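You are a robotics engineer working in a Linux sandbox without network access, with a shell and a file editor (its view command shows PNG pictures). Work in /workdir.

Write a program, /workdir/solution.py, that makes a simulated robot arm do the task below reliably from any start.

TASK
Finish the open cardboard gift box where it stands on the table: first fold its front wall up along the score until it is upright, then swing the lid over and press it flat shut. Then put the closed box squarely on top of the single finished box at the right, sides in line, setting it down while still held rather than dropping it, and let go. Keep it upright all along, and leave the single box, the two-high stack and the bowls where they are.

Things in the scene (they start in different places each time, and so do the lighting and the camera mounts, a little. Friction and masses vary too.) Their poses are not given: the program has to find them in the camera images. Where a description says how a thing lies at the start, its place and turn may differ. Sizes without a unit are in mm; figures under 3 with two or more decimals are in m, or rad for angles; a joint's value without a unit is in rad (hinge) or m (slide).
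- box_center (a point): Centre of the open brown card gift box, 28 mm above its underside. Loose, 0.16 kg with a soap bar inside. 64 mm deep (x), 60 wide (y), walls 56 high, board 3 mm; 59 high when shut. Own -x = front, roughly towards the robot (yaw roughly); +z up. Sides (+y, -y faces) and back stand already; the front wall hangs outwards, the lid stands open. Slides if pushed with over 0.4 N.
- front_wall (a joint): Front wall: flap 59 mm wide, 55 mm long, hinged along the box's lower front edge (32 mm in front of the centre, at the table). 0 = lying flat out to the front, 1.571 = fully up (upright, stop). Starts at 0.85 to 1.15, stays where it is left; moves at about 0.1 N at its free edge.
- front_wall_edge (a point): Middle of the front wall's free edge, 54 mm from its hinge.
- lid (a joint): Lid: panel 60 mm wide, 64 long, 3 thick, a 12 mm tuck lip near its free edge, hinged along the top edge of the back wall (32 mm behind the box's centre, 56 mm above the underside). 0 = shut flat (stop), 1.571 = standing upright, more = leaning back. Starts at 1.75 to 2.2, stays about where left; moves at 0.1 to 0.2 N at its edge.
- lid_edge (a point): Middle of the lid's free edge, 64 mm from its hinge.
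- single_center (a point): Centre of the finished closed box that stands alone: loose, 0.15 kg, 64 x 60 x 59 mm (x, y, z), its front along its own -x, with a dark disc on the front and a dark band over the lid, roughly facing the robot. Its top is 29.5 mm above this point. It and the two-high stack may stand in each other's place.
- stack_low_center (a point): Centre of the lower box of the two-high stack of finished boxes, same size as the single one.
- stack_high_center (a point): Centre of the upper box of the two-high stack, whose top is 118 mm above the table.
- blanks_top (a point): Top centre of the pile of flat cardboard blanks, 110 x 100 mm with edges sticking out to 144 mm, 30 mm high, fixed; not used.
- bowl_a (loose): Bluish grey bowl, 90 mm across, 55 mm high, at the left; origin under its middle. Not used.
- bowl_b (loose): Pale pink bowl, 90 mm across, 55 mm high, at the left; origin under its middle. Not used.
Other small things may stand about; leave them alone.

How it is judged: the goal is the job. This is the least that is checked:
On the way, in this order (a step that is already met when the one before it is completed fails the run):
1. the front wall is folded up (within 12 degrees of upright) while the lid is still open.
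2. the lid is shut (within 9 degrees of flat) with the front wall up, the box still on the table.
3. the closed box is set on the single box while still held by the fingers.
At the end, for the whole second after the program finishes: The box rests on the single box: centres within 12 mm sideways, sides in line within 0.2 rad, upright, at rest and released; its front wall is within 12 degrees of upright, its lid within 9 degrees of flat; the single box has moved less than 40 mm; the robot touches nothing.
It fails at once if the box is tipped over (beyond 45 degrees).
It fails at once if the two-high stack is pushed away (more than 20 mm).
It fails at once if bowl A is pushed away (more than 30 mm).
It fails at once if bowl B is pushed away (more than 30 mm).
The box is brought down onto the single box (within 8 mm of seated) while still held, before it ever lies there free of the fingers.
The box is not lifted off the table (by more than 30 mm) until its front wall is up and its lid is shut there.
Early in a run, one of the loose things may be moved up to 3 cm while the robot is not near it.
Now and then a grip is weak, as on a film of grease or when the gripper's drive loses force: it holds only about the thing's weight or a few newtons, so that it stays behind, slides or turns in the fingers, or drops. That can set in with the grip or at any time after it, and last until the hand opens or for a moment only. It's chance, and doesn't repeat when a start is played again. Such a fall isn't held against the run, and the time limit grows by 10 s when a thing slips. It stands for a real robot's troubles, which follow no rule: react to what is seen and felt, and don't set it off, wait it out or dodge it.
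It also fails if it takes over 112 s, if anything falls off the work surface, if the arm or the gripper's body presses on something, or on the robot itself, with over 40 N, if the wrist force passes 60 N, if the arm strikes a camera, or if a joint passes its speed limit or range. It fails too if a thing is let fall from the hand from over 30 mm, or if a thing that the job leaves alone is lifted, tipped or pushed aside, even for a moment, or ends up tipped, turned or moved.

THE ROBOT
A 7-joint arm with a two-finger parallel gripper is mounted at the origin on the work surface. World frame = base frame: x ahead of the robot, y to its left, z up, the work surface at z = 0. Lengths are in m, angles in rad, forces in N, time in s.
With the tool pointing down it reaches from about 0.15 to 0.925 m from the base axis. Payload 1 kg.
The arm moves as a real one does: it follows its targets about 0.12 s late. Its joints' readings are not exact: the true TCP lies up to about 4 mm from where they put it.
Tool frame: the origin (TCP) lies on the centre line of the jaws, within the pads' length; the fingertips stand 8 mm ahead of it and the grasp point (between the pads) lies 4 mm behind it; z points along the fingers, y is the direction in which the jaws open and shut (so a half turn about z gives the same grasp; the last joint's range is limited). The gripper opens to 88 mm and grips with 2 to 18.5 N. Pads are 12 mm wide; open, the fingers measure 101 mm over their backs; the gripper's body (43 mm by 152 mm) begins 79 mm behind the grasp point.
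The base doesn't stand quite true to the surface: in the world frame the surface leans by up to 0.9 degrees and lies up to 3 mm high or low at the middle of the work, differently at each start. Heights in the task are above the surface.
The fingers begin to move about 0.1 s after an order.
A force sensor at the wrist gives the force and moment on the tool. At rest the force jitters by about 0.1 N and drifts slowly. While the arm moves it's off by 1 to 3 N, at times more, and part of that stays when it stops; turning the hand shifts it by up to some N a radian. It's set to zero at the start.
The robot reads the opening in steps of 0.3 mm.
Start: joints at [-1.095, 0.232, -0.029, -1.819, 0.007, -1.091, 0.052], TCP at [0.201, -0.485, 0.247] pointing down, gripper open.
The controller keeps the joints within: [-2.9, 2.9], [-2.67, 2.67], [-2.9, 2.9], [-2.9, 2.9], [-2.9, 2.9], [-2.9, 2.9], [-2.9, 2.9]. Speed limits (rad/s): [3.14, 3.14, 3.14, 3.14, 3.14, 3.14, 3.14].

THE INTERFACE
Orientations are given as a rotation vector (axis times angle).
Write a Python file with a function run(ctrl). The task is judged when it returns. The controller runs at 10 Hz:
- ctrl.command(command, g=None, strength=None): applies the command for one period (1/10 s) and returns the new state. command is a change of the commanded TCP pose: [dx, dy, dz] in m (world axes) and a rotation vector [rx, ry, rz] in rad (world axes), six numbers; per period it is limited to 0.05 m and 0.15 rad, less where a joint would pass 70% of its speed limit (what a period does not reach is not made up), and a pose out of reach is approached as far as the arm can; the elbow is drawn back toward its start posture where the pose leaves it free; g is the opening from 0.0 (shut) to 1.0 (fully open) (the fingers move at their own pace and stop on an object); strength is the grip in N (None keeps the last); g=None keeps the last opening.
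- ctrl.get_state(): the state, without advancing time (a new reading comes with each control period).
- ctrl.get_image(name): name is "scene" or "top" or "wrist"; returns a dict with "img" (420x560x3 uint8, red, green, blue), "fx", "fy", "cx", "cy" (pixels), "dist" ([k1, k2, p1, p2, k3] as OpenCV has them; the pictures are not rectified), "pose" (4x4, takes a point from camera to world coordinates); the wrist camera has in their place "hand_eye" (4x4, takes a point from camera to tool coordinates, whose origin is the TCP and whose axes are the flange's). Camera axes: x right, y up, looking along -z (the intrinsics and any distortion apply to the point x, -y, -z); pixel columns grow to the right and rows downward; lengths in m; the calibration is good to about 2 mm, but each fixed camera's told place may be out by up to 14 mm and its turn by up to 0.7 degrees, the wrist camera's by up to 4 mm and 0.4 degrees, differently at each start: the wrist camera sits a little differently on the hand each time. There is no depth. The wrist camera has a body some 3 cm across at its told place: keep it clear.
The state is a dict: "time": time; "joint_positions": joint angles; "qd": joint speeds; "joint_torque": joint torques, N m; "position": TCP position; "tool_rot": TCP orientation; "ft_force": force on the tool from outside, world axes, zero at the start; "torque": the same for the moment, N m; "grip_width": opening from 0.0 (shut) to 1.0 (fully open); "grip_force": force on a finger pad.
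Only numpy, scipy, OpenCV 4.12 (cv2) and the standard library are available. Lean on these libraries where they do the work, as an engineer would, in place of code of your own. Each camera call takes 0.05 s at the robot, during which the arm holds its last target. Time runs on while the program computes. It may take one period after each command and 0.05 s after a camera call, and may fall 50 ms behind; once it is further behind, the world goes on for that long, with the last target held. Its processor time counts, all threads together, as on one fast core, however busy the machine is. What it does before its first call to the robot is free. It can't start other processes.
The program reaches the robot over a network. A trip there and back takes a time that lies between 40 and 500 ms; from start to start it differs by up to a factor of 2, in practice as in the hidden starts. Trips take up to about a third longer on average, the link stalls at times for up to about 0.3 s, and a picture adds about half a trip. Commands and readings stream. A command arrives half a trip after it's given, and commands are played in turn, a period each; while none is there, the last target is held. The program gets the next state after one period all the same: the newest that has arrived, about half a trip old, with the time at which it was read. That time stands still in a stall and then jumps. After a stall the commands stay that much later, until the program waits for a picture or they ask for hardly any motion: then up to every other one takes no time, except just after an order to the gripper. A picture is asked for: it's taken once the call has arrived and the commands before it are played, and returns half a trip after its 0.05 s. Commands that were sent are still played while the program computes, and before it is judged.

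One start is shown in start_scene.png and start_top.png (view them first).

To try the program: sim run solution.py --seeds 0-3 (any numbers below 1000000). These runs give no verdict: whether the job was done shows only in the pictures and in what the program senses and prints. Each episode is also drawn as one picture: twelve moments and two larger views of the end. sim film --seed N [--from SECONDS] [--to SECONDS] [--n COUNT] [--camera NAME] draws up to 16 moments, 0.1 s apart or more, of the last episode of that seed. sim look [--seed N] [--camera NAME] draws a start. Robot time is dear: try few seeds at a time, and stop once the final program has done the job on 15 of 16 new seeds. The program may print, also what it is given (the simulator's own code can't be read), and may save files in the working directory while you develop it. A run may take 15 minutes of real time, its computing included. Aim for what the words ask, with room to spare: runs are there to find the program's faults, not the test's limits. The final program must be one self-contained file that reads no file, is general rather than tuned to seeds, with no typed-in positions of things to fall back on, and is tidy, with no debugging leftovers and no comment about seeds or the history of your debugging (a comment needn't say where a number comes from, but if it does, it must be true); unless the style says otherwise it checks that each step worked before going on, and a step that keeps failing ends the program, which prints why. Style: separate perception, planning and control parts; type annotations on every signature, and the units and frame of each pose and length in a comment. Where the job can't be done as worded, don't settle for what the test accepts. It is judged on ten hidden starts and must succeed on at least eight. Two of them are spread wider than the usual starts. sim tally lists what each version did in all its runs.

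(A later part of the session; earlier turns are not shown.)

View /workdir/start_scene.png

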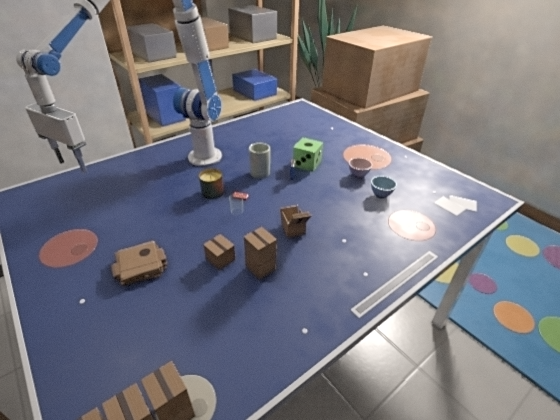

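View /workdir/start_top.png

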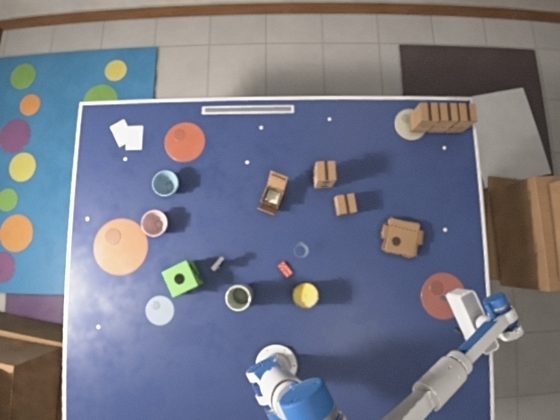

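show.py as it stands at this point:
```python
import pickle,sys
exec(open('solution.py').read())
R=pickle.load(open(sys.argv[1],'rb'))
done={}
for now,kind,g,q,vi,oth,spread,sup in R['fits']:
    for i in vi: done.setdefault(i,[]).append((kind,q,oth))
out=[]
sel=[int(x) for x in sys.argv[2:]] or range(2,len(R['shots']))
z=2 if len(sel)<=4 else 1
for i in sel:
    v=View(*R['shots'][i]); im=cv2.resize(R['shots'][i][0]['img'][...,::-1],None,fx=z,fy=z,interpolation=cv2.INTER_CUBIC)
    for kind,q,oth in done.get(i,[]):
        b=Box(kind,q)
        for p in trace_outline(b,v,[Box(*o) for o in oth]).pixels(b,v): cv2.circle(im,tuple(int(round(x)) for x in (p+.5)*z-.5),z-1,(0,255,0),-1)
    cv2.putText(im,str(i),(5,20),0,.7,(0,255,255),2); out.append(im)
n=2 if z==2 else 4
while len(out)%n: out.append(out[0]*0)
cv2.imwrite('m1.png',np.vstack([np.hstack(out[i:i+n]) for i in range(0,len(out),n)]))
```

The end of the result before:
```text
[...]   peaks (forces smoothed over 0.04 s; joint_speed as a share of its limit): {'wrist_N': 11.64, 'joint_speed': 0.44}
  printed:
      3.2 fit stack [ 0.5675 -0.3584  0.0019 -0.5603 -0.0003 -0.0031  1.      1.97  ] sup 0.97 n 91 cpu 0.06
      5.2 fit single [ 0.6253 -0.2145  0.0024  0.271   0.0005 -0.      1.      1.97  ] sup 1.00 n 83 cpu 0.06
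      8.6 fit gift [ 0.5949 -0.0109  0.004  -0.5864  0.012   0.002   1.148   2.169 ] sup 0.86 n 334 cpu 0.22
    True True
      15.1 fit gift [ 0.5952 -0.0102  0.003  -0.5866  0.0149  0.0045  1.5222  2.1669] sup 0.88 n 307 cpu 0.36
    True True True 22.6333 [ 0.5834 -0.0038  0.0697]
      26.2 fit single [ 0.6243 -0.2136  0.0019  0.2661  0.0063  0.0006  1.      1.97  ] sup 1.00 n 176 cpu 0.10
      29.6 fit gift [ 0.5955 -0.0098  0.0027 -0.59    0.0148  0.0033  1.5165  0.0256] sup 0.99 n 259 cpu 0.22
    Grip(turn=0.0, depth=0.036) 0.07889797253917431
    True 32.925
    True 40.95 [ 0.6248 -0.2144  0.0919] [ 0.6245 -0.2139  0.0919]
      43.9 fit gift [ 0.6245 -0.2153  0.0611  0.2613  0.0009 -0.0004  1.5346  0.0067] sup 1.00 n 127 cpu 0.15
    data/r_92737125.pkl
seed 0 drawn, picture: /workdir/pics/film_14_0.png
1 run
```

```bash
cd /workdir; python3 show.py data/r_92737125.pkl; python3 - <<'E'
import pickle,numpy as np
np.set_printoptions(precision=4,suppress=True,linewidth=200)
R=pickle.load(open('data/r_92737125.pkl','rb'))
for st,c,g in R['states']:
    t=st['time']
    if 19.5<t<23.5 or 31.5<t<34 or 38<t<42: print('%.2f'%t,st['position'],c[:3],np.round(st['ft_force'],1),round(st['grip_width']*88,1),round(st['grip_force'],1),g)
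E
```

View /workdir/m1.png

View /workdir/pics/film_14_0.png

```text
19.53 [ 0.5996 -0.0153  0.1091] [-0.0021  0.0015 -0.0037] [-0.9 -0.2  0. ] 3.0 0.0 None
19.63 [ 0.5962 -0.013   0.1057] [-0.0017  0.0012 -0.0036] [-0.9  0.4  0.1] 3.0 0.0 None
19.73 [ 0.5934 -0.011   0.1024] [-0.0013  0.0009 -0.0034] [-1.  -0.   0.3] 3.0 0.0 None
19.83 [ 0.5912 -0.0093  0.0995] [-0.001   0.0007 -0.0031] [-1.1 -0.3 -0.2] 3.0 0.0 None
19.93 [ 0.5892 -0.0079  0.0959] [-0.0007  0.0005 -0.0027] [-0.8 -0.1  0. ] 3.0 0.0 None
20.03 [ 0.5874 -0.0068  0.0919] [-0.0005  0.0003 -0.0022] [-0.8 -0.1 -0. ] 3.0 0.0 None
20.13 [ 0.586  -0.0058  0.0882] [-0.0003  0.0003 -0.0016] [-0.6 -0.3  0.1] 3.0 0.0 None
20.23 [ 0.5851 -0.0052  0.0852] [-0.0002  0.0002 -0.001 ] [-1.2  0.  -0. ] 3.0 0.0 None
20.32 [ 0.5844 -0.0047  0.0825] [-0.0001  0.0001 -0.0003] [-0.6  0.  -0.1] 3.0 0.0 None
20.43 [ 0.5839 -0.0043  0.0801] [0. 0. 0.] [-0.7 -0.   0.1] 3.0 0.0 None
20.53 [ 0.5835 -0.0041  0.0786] [0. 0. 0.] [-0.6 -0.1  0.1] 3.0 0.0 None
20.62 [ 0.5833 -0.004   0.0777] [0. 0. 0.] [-0.6  0.  -0.1] 3.0 0.0 None
20.73 [ 0.5833 -0.0039  0.0774] [0. 0. 0.] [-0.7  0.2 -0. ] 3.0 0.0 None
20.82 [ 0.5833 -0.0039  0.0773] [0. 0. 0.] [-0.7 -0.1  0.1] 3.0 0.0 None
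20.93 [ 0.5833 -0.0039  0.0773] [0. 0. 0.] [-0.6 -0.  -0.1] 3.0 0.0 None
21.03 [ 0.5833 -0.0039  0.0773] [ 0.     0.    -0.001] [-0.6  0.   0.1] 3.0 0.0 None
21.12 [ 0.5832 -0.0039  0.0773] [ 0.     0.    -0.001] [-0.7 -0.   0.1] 3.0 0.0 None
21.23 [ 0.5832 -0.0039  0.0772] [ 0.     0.    -0.001] [-0.5  0.1  0.1] 3.0 0.0 None
21.33 [ 0.5833 -0.0039  0.077 ] [ 0.      0.     -0.0001] [-0.4  0.1  0.1] 3.0 0.0 None
21.43 [ 0.5833 -0.0038  0.0762] [ 0.      0.     -0.0002] [-0.8  0.1  0.1] 3.0 0.0 None
21.53 [ 0.5832 -0.0038  0.0751] [ 0.      0.     -0.0008] [-1.   0.4  0.2] 3.0 0.0 None
21.63 [ 0.5832 -0.0039  0.0743] [ 0.     0.    -0.001] [-0.7  0.1 -0.1] 3.0 0.0 None
21.73 [ 0.5832 -0.0039  0.0741] [ 0.      0.     -0.0009] [-0.6  0.1  0.1] 3.0 0.0 None
21.83 [ 0.5833 -0.0039  0.0738] [ 0.      0.     -0.0002] [-0.5  0.3  0.1] 3.0 0.0 None
21.93 [ 0.5833 -0.0039  0.073 ] [ 0.      0.     -0.0003] [-0.7  0.1  0.5] 3.0 0.0 None
22.02 [ 0.5832 -0.0039  0.0721] [ 0.      0.     -0.0008] [-0.8  0.2  0.1] 3.0 0.0 None
22.13 [ 0.5832 -0.0039  0.0713] [ 0.      0.     -0.0009] [-0.8  0.   0.1] 3.0 0.0 None
22.23 [ 0.5832 -0.0039  0.071 ] [ 0.      0.     -0.0008] [-0.8  0.1  0. ] 3.0 0.0 None
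22.32 [ 0.5833 -0.0039  0.0706] [ 0.      0.     -0.0003] [-0.7  0.2  0.1] 3.0 0.0 None
22.43 [ 0.5833 -0.0039  0.0702] [ 0.      0.     -0.0004] [-1.4  0.5  3.1] 3.0 1.5 None
22.53 [ 0.5834 -0.0038  0.0699] [ 0.      0.     -0.0005] [-3.1  0.7  6.3] 3.0 3.1 None
22.63 [ 0.5834 -0.0038  0.0697] [0.     0.     0.0014] [-4.   0.7  8.2] 3.0 4.1 None
22.73 [ 0.5834 -0.0038  0.0696] [0.     0.     0.0072] [-4.6  1.   9.5] 3.0 4.7 None
22.83 [ 0.5834 -0.0038  0.0695] [0.     0.     0.0179] [-4.9  1.1 11. ] 3.0 5.4 None
22.93 [ 0.5834 -0.0038  0.0695] [0.     0.     0.0233] [-5.   1.1 10.8] 3.0 5.4 None
23.03 [ 0.5833 -0.0039  0.0703] [0.     0.     0.0233] [-0.8  0.1  1.6] 3.0 0.7 None
23.13 [ 0.5805 -0.0039  0.0766] [0.     0.     0.0179] [-0.8  0.4 -0.2] 3.0 0.0 None
23.23 [ 0.5812 -0.0039  0.0945] [0.     0.     0.0072] [-1.2  0.5 -0.1] 3.0 0.0 None
23.33 [ 0.5822 -0.0039  0.1173] [0. 0. 0.] [-0.8  0.5  0.2] 3.0 0.0 1.0
23.43 [ 0.5828 -0.004   0.1395] [-0.    -0.003  0.   ] [-0.8  0.2  0.9] 3.0 0.0 None
31.52 [ 0.5957 -0.0104  0.1365] [ 0.     -0.     -0.0129] [-0.9  0.   0.4] 78.1 0.0 None
31.62 [ 0.5956 -0.0104  0.1246] [ 0.     -0.     -0.0122] [-0.9  0.3  0.7] 78.1 0.0 None
31.73 [ 0.5956 -0.0105  0.112 ] [ 0.    -0.    -0.011] [-1.3  0.5  0.5] 78.1 0.0 None
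31.82 [ 0.5956 -0.0106  0.099 ] [ 0.     -0.     -0.0094] [-0.1  0.5  0.1] 78.1 0.0 None
31.93 [ 0.5955 -0.0106  0.0861] [ 0.     -0.     -0.0073] [-1.3  0.2 -0.4] 78.1 0.0 None
32.02 [ 0.5955 -0.0106  0.0736] [ 0.     -0.     -0.0047] [-1.1  0.3  0.5] 78.1 0.0 None
32.12 [ 0.5955 -0.0106  0.0622] [ 0.     -0.     -0.0017] [-1.   0.4  0.4] 78.1 0.0 None
32.23 [ 0.5955 -0.0106  0.0521] [0. 0. 0.] [-0.8  0.  -0.2] 78.1 0.0 0.0
32.33 [ 0.5955 -0.0106  0.044 ] [0. 0. 0.] [-0.8 -0.5 -0.7] 78.1 0.0 None
32.42 [ 0.5954 -0.0106  0.0385] [0. 0. 0.] [-1.  -0.   0.2] 78.1 0.0 None
32.52 [ 0.5954 -0.0106  0.0353] [0. 0. 0.] [-0.8  0.1 -0.1] 78.1 0.0 None
32.62 [ 0.5956 -0.0106  0.0344] [0. 0. 0.] [-0.8 -0.1 -0. ] 71.8 0.0 None
32.73 [ 0.5957 -0.0107  0.0343] [0. 0. 0.] [-1.3 -0.1  1.8] 59.5 18.0 None
32.83 [ 0.5957 -0.0107  0.0343] [0. 0. 0.] [-1.8 -0.1  2.2] 59.5 18.0 None
32.92 [ 0.5957 -0.0107  0.0343] [0. 0. 0.] [-2.2 -0.1  3.3] 59.5 18.0 None
33.02 [ 0.5957 -0.0107  0.0343] [0.     0.     0.0031] [-2.3  0.1  4.3] 59.5 18.0 None
33.12 [ 0.5957 -0.0107  0.0343] [0.     0.     0.0069] [-2.9  0.2  5.5] 59.5 18.0 None
33.23 [ 0.5957 -0.0107  0.0343] [0.     0.     0.0069] [-3.2  0.2  6.2] 59.5 18.0 None
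33.33 [ 0.5952 -0.0105  0.0345] [0.     0.     0.0031] [-0.3 -0.1 -2. ] 59.5 18.0 None
33.42 [ 0.5936 -0.0103  0.0381] [0. 0. 0.] [-0.8 -0.  -1.7] 59.5 18.0 None
33.52 [ 0.5934 -0.0104  0.0451] [0. 0. 0.] [-1.3  0.1 -1.5] 59.5 18.0 None
33.62 [ 0.5948 -0.0105  0.0513] [0. 0. 0.] [-0.4  0.6 -1.5] 59.5 18.0 None
38.06 [ 0.6244 -0.2143  0.0992] [0. 0. 0.] [-1.5 -0.6 -1.9] 59.5 18.0 None
38.16 [ 0.6245 -0.2144  0.0992] [0. 0. 0.] [-1.4 -0.9 -1.8] 59.5 18.0 None
38.26 [ 0.6246 -0.2144  0.0992] [0. 0. 0.] [-1.5 -0.7 -1.8] 59.5 18.0 None
38.36 [ 0.6246 -0.2144  0.0993] [0. 0. 0.] [-1.5 -1.  -1.7] 59.5 18.0 None
38.45 [ 0.6246 -0.2144  0.0993] [0. 0. 0.] [-1.5 -0.8 -1.8] 59.5 18.0 None
38.56 [ 0.6246 -0.2144  0.0993] [0. 0. 0.] [-1.4 -1.  -1.8] 59.5 18.0 None
38.65 [ 0.6246 -0.2144  0.0993] [0. 0. 0.] [-1.4 -0.8 -1.9] 59.5 18.0 None
38.76 [ 0.6246 -0.2144  0.0993] [0. 0. 0.] [-1.3 -1.  -1.6] 59.5 18.0 None
38.86 [ 0.6246 -0.2144  0.0993] [0. 0. 0.] [-1.5 -0.9 -1.7] 59.5 18.0 None
38.95 [ 0.6246 -0.2144  0.0993] [0. 0. 0.] [-1.4 -0.8 -1.7] 59.5 18.0 None
39.06 [ 0.6246 -0.2144  0.0993] [0. 0. 0.] [-1.4 -0.9 -1.8] 59.5 18.0 None
39.16 [ 0.6246 -0.2144  0.0993] [0. 0. 0.] [-1.5 -0.9 -1.8] 59.5 18.0 None
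39.26 [ 0.6247 -0.2144  0.0993] [0. 0. 0.] [-1.4 -0.8 -1.8] 59.5 18.0 None
39.35 [ 0.6247 -0.2144  0.0993] [ 0.     0.    -0.001] [-1.5 -0.9 -1.8] 59.5 18.0 None
39.46 [ 0.6247 -0.2144  0.0993] [ 0.     0.    -0.001] [-1.3 -0.7 -1.7] 59.5 18.0 None
39.56 [ 0.6247 -0.2144  0.0993] [ 0.     0.    -0.001] [-1.4 -0.9 -1.8] 59.5 18.0 None
39.66 [ 0.6246 -0.2144  0.0988] [ 0.  0. -0.] [-1.4 -0.7 -1.7] 59.5 18.0 None
39.76 [ 0.6248 -0.2145  0.098 ] [ 0.      0.     -0.0004] [-1.6 -1.  -1.6] 59.5 18.0 None
39.86 [ 0.625  -0.2145  0.0971] [ 0.      0.     -0.0009] [-1.4 -0.7 -1.7] 59.5 18.0 None
39.95 [ 0.625  -0.2145  0.0966] [ 0.      0.     -0.0009] [-1.4 -0.7 -1.7] 59.5 18.0 None
40.06 [ 0.625  -0.2145  0.0963] [ 0.      0.     -0.0005] [-1.5 -0.5 -1.8] 59.5 18.0 None
40.16 [ 0.6251 -0.2146  0.0958] [ 0.      0.     -0.0003] [-1.6 -0.7 -1.8] 59.5 18.0 None
40.26 [ 0.6253 -0.2146  0.095 ] [ 0.      0.     -0.0005] [-1.6 -0.7 -1.6] 59.5 18.0 None
40.36 [ 0.6251 -0.2145  0.0942] [ 0.      0.     -0.0008] [-1.4 -0.7 -1.8] 59.5 18.0 None
40.46 [ 0.6248 -0.2145  0.0936] [ 0.      0.     -0.0008] [-1.4 -0.5 -1.6] 59.5 18.0 None
40.56 [ 0.6248 -0.2145  0.0932] [ 0.      0.     -0.0006] [-1.3 -0.7 -1.7] 59.5 18.0 None
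40.66 [ 0.6247 -0.2144  0.0925] [ 0.      0.     -0.0005] [-1.2 -0.9 -1.6] 59.5 18.0 None
40.76 [ 0.6247 -0.2145  0.092 ] [ 0.      0.     -0.0007] [-2.3 -0.2  1. ] 59.5 18.0 None
40.86 [ 0.6248 -0.2144  0.092 ] [ 0.      0.     -0.0005] [-3.4  0.3  3.7] 59.5 18.0 None
40.95 [ 0.6248 -0.2144  0.0919] [0.     0.     0.0015] [-4.7  0.7  6.2] 59.5 18.0 None
41.06 [ 0.6248 -0.2145  0.0919] [0. 0. 0.] [-5.4  1.1  8.7] 59.5 18.0 0.8863636363636365
41.16 [ 0.6248 -0.2145  0.0919] [0. 0. 0.] [-5.6  1.1  9.9] 59.5 18.0 None
41.26 [ 0.6247 -0.2145  0.0919] [0. 0. 0.] [-5.2  1.1  8.9] 59.5 18.0 None
41.35 [ 0.6253 -0.2147  0.0914] [0. 0. 0.] [-1.4 -0.7  0. ] 63.8 0.0 None
41.46 [ 0.625  -0.2145  0.0904] [0. 0. 0.] [-1.3 -0.8 -0.3] 76.2 0.0 None
41.56 [ 0.6248 -0.2145  0.0902] [0.     0.     0.0078] [-1.6 -0.7  0.2] 77.8 0.0 None
41.65 [ 0.6246 -0.2145  0.0902] [0.     0.     0.0186] [-1.6 -0.7  0. ] 77.8 0.0 None
41.76 [ 0.6244 -0.2144  0.0902] [0.     0.     0.0222] [-1.4 -0.3  0.1] 78.1 0.0 None
41.86 [ 0.623  -0.2139  0.0923] [0.     0.     0.0186] [-2.1 -1.  -0.4] 78.1 0.0 None
41.96 [ 0.623  -0.2139  0.1051] [0.     0.     0.0078] [-1.8 -1.6 -0.6] 78.1 0.0 None
```

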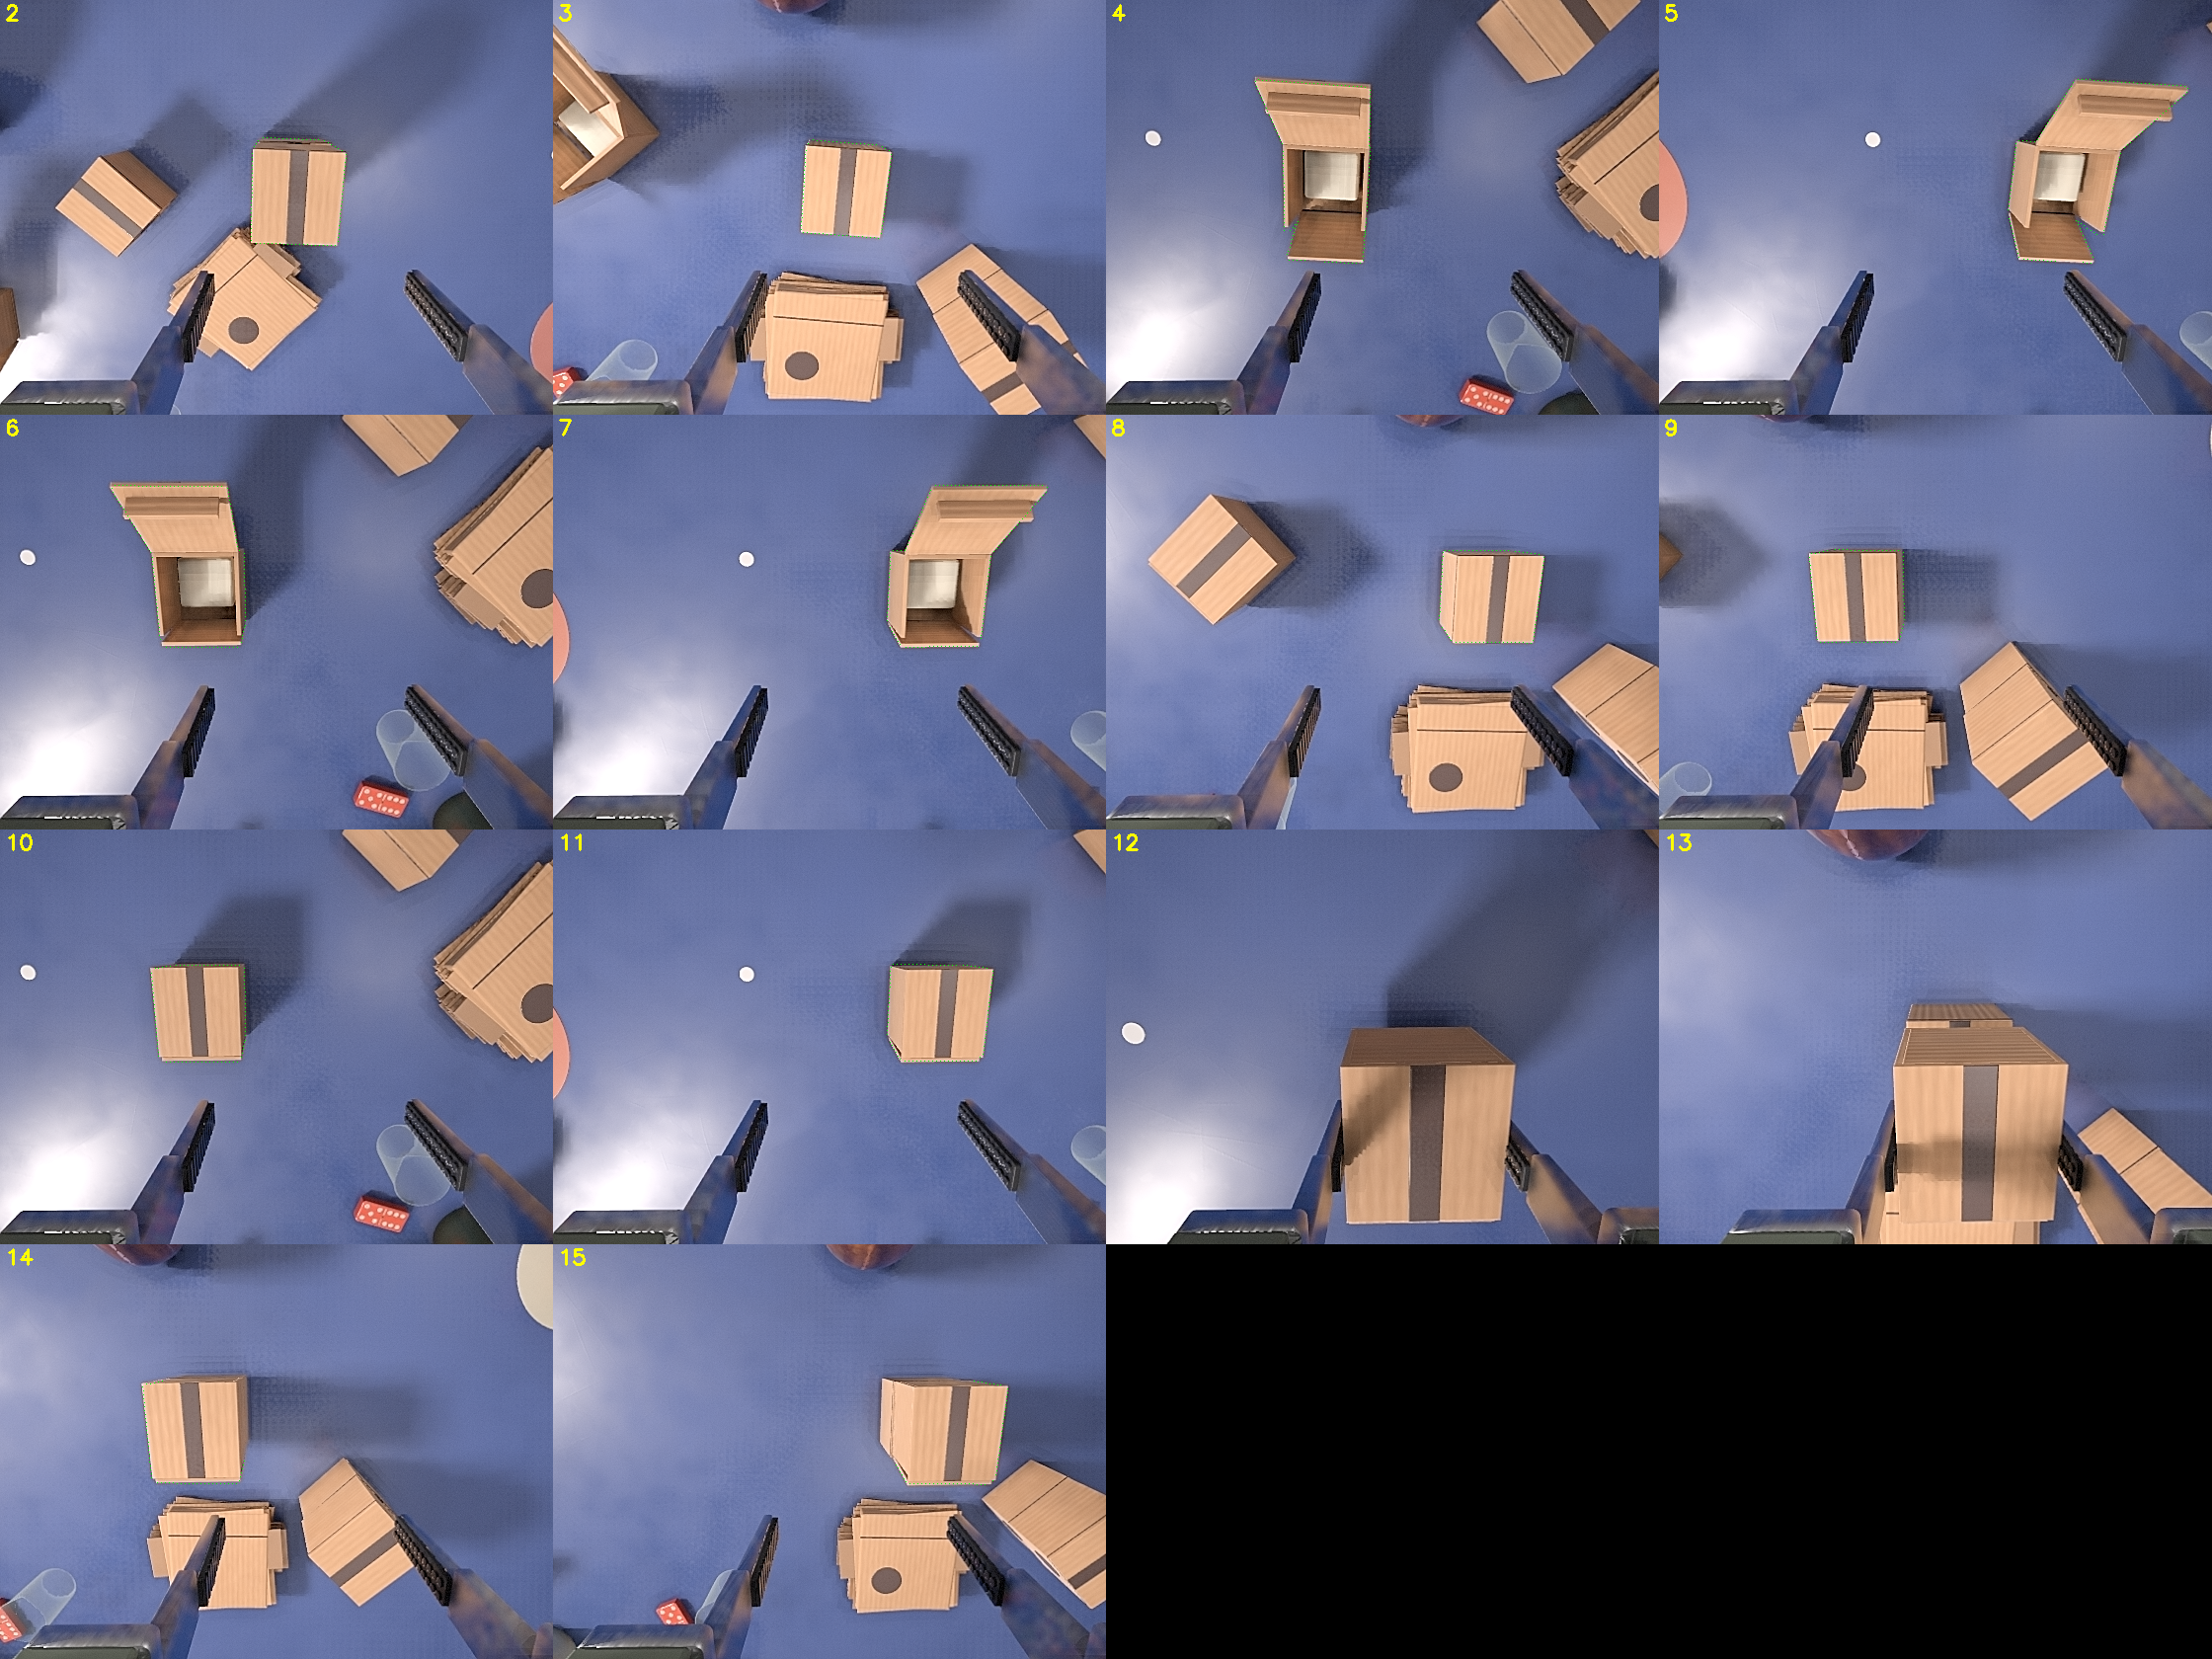

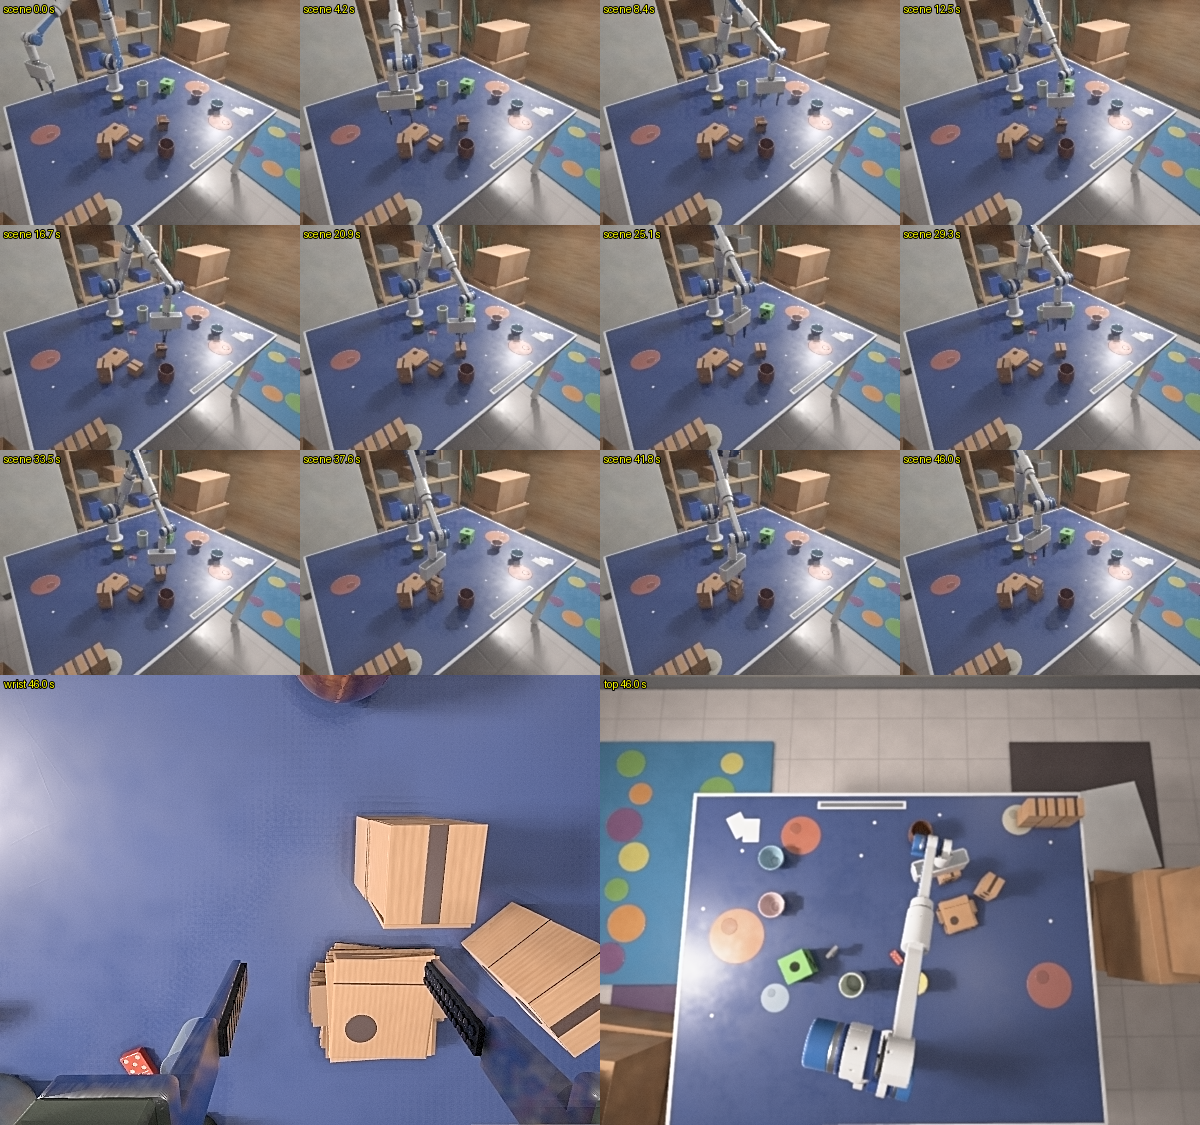

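```bash
cd /workdir; python3 - <<'E'
import pickle,sys
exec(open('solution.py').read())
R=pickle.load(open('data/r_92737125.pkl','rb'))
out=[]
for now,kind,g,q,vi,oth,spread,sup in R['fits']:
  if kind!='gift' or now>40: continue
  for i in vi:
    v=View(*R['shots'][i]); b=Box(kind,q); c=v.project(b.q[:3]+(0,0,.06)).astype(int)-(75,100); z=4
    im=cv2.resize(R['shots'][i][0]['img'][c[1]:c[1]+200,c[0]:c[0]+150,::-1],None,fx=z,fy=z,interpolation=cv2.INTER_CUBIC)
    for p in trace_outline(b,v,[]).pixels(b,v): cv2.circle(im,tuple(int(round(x)) for x in (p-c+.5)*z-.5),1,(0,255,0),-1)
    out.append(im)
cv2.imwrite('m1.png',np.vstack([np.hstack(out[0::2]),np.hstack(out[1::2])]))
E
```

View /workdir/m1.png

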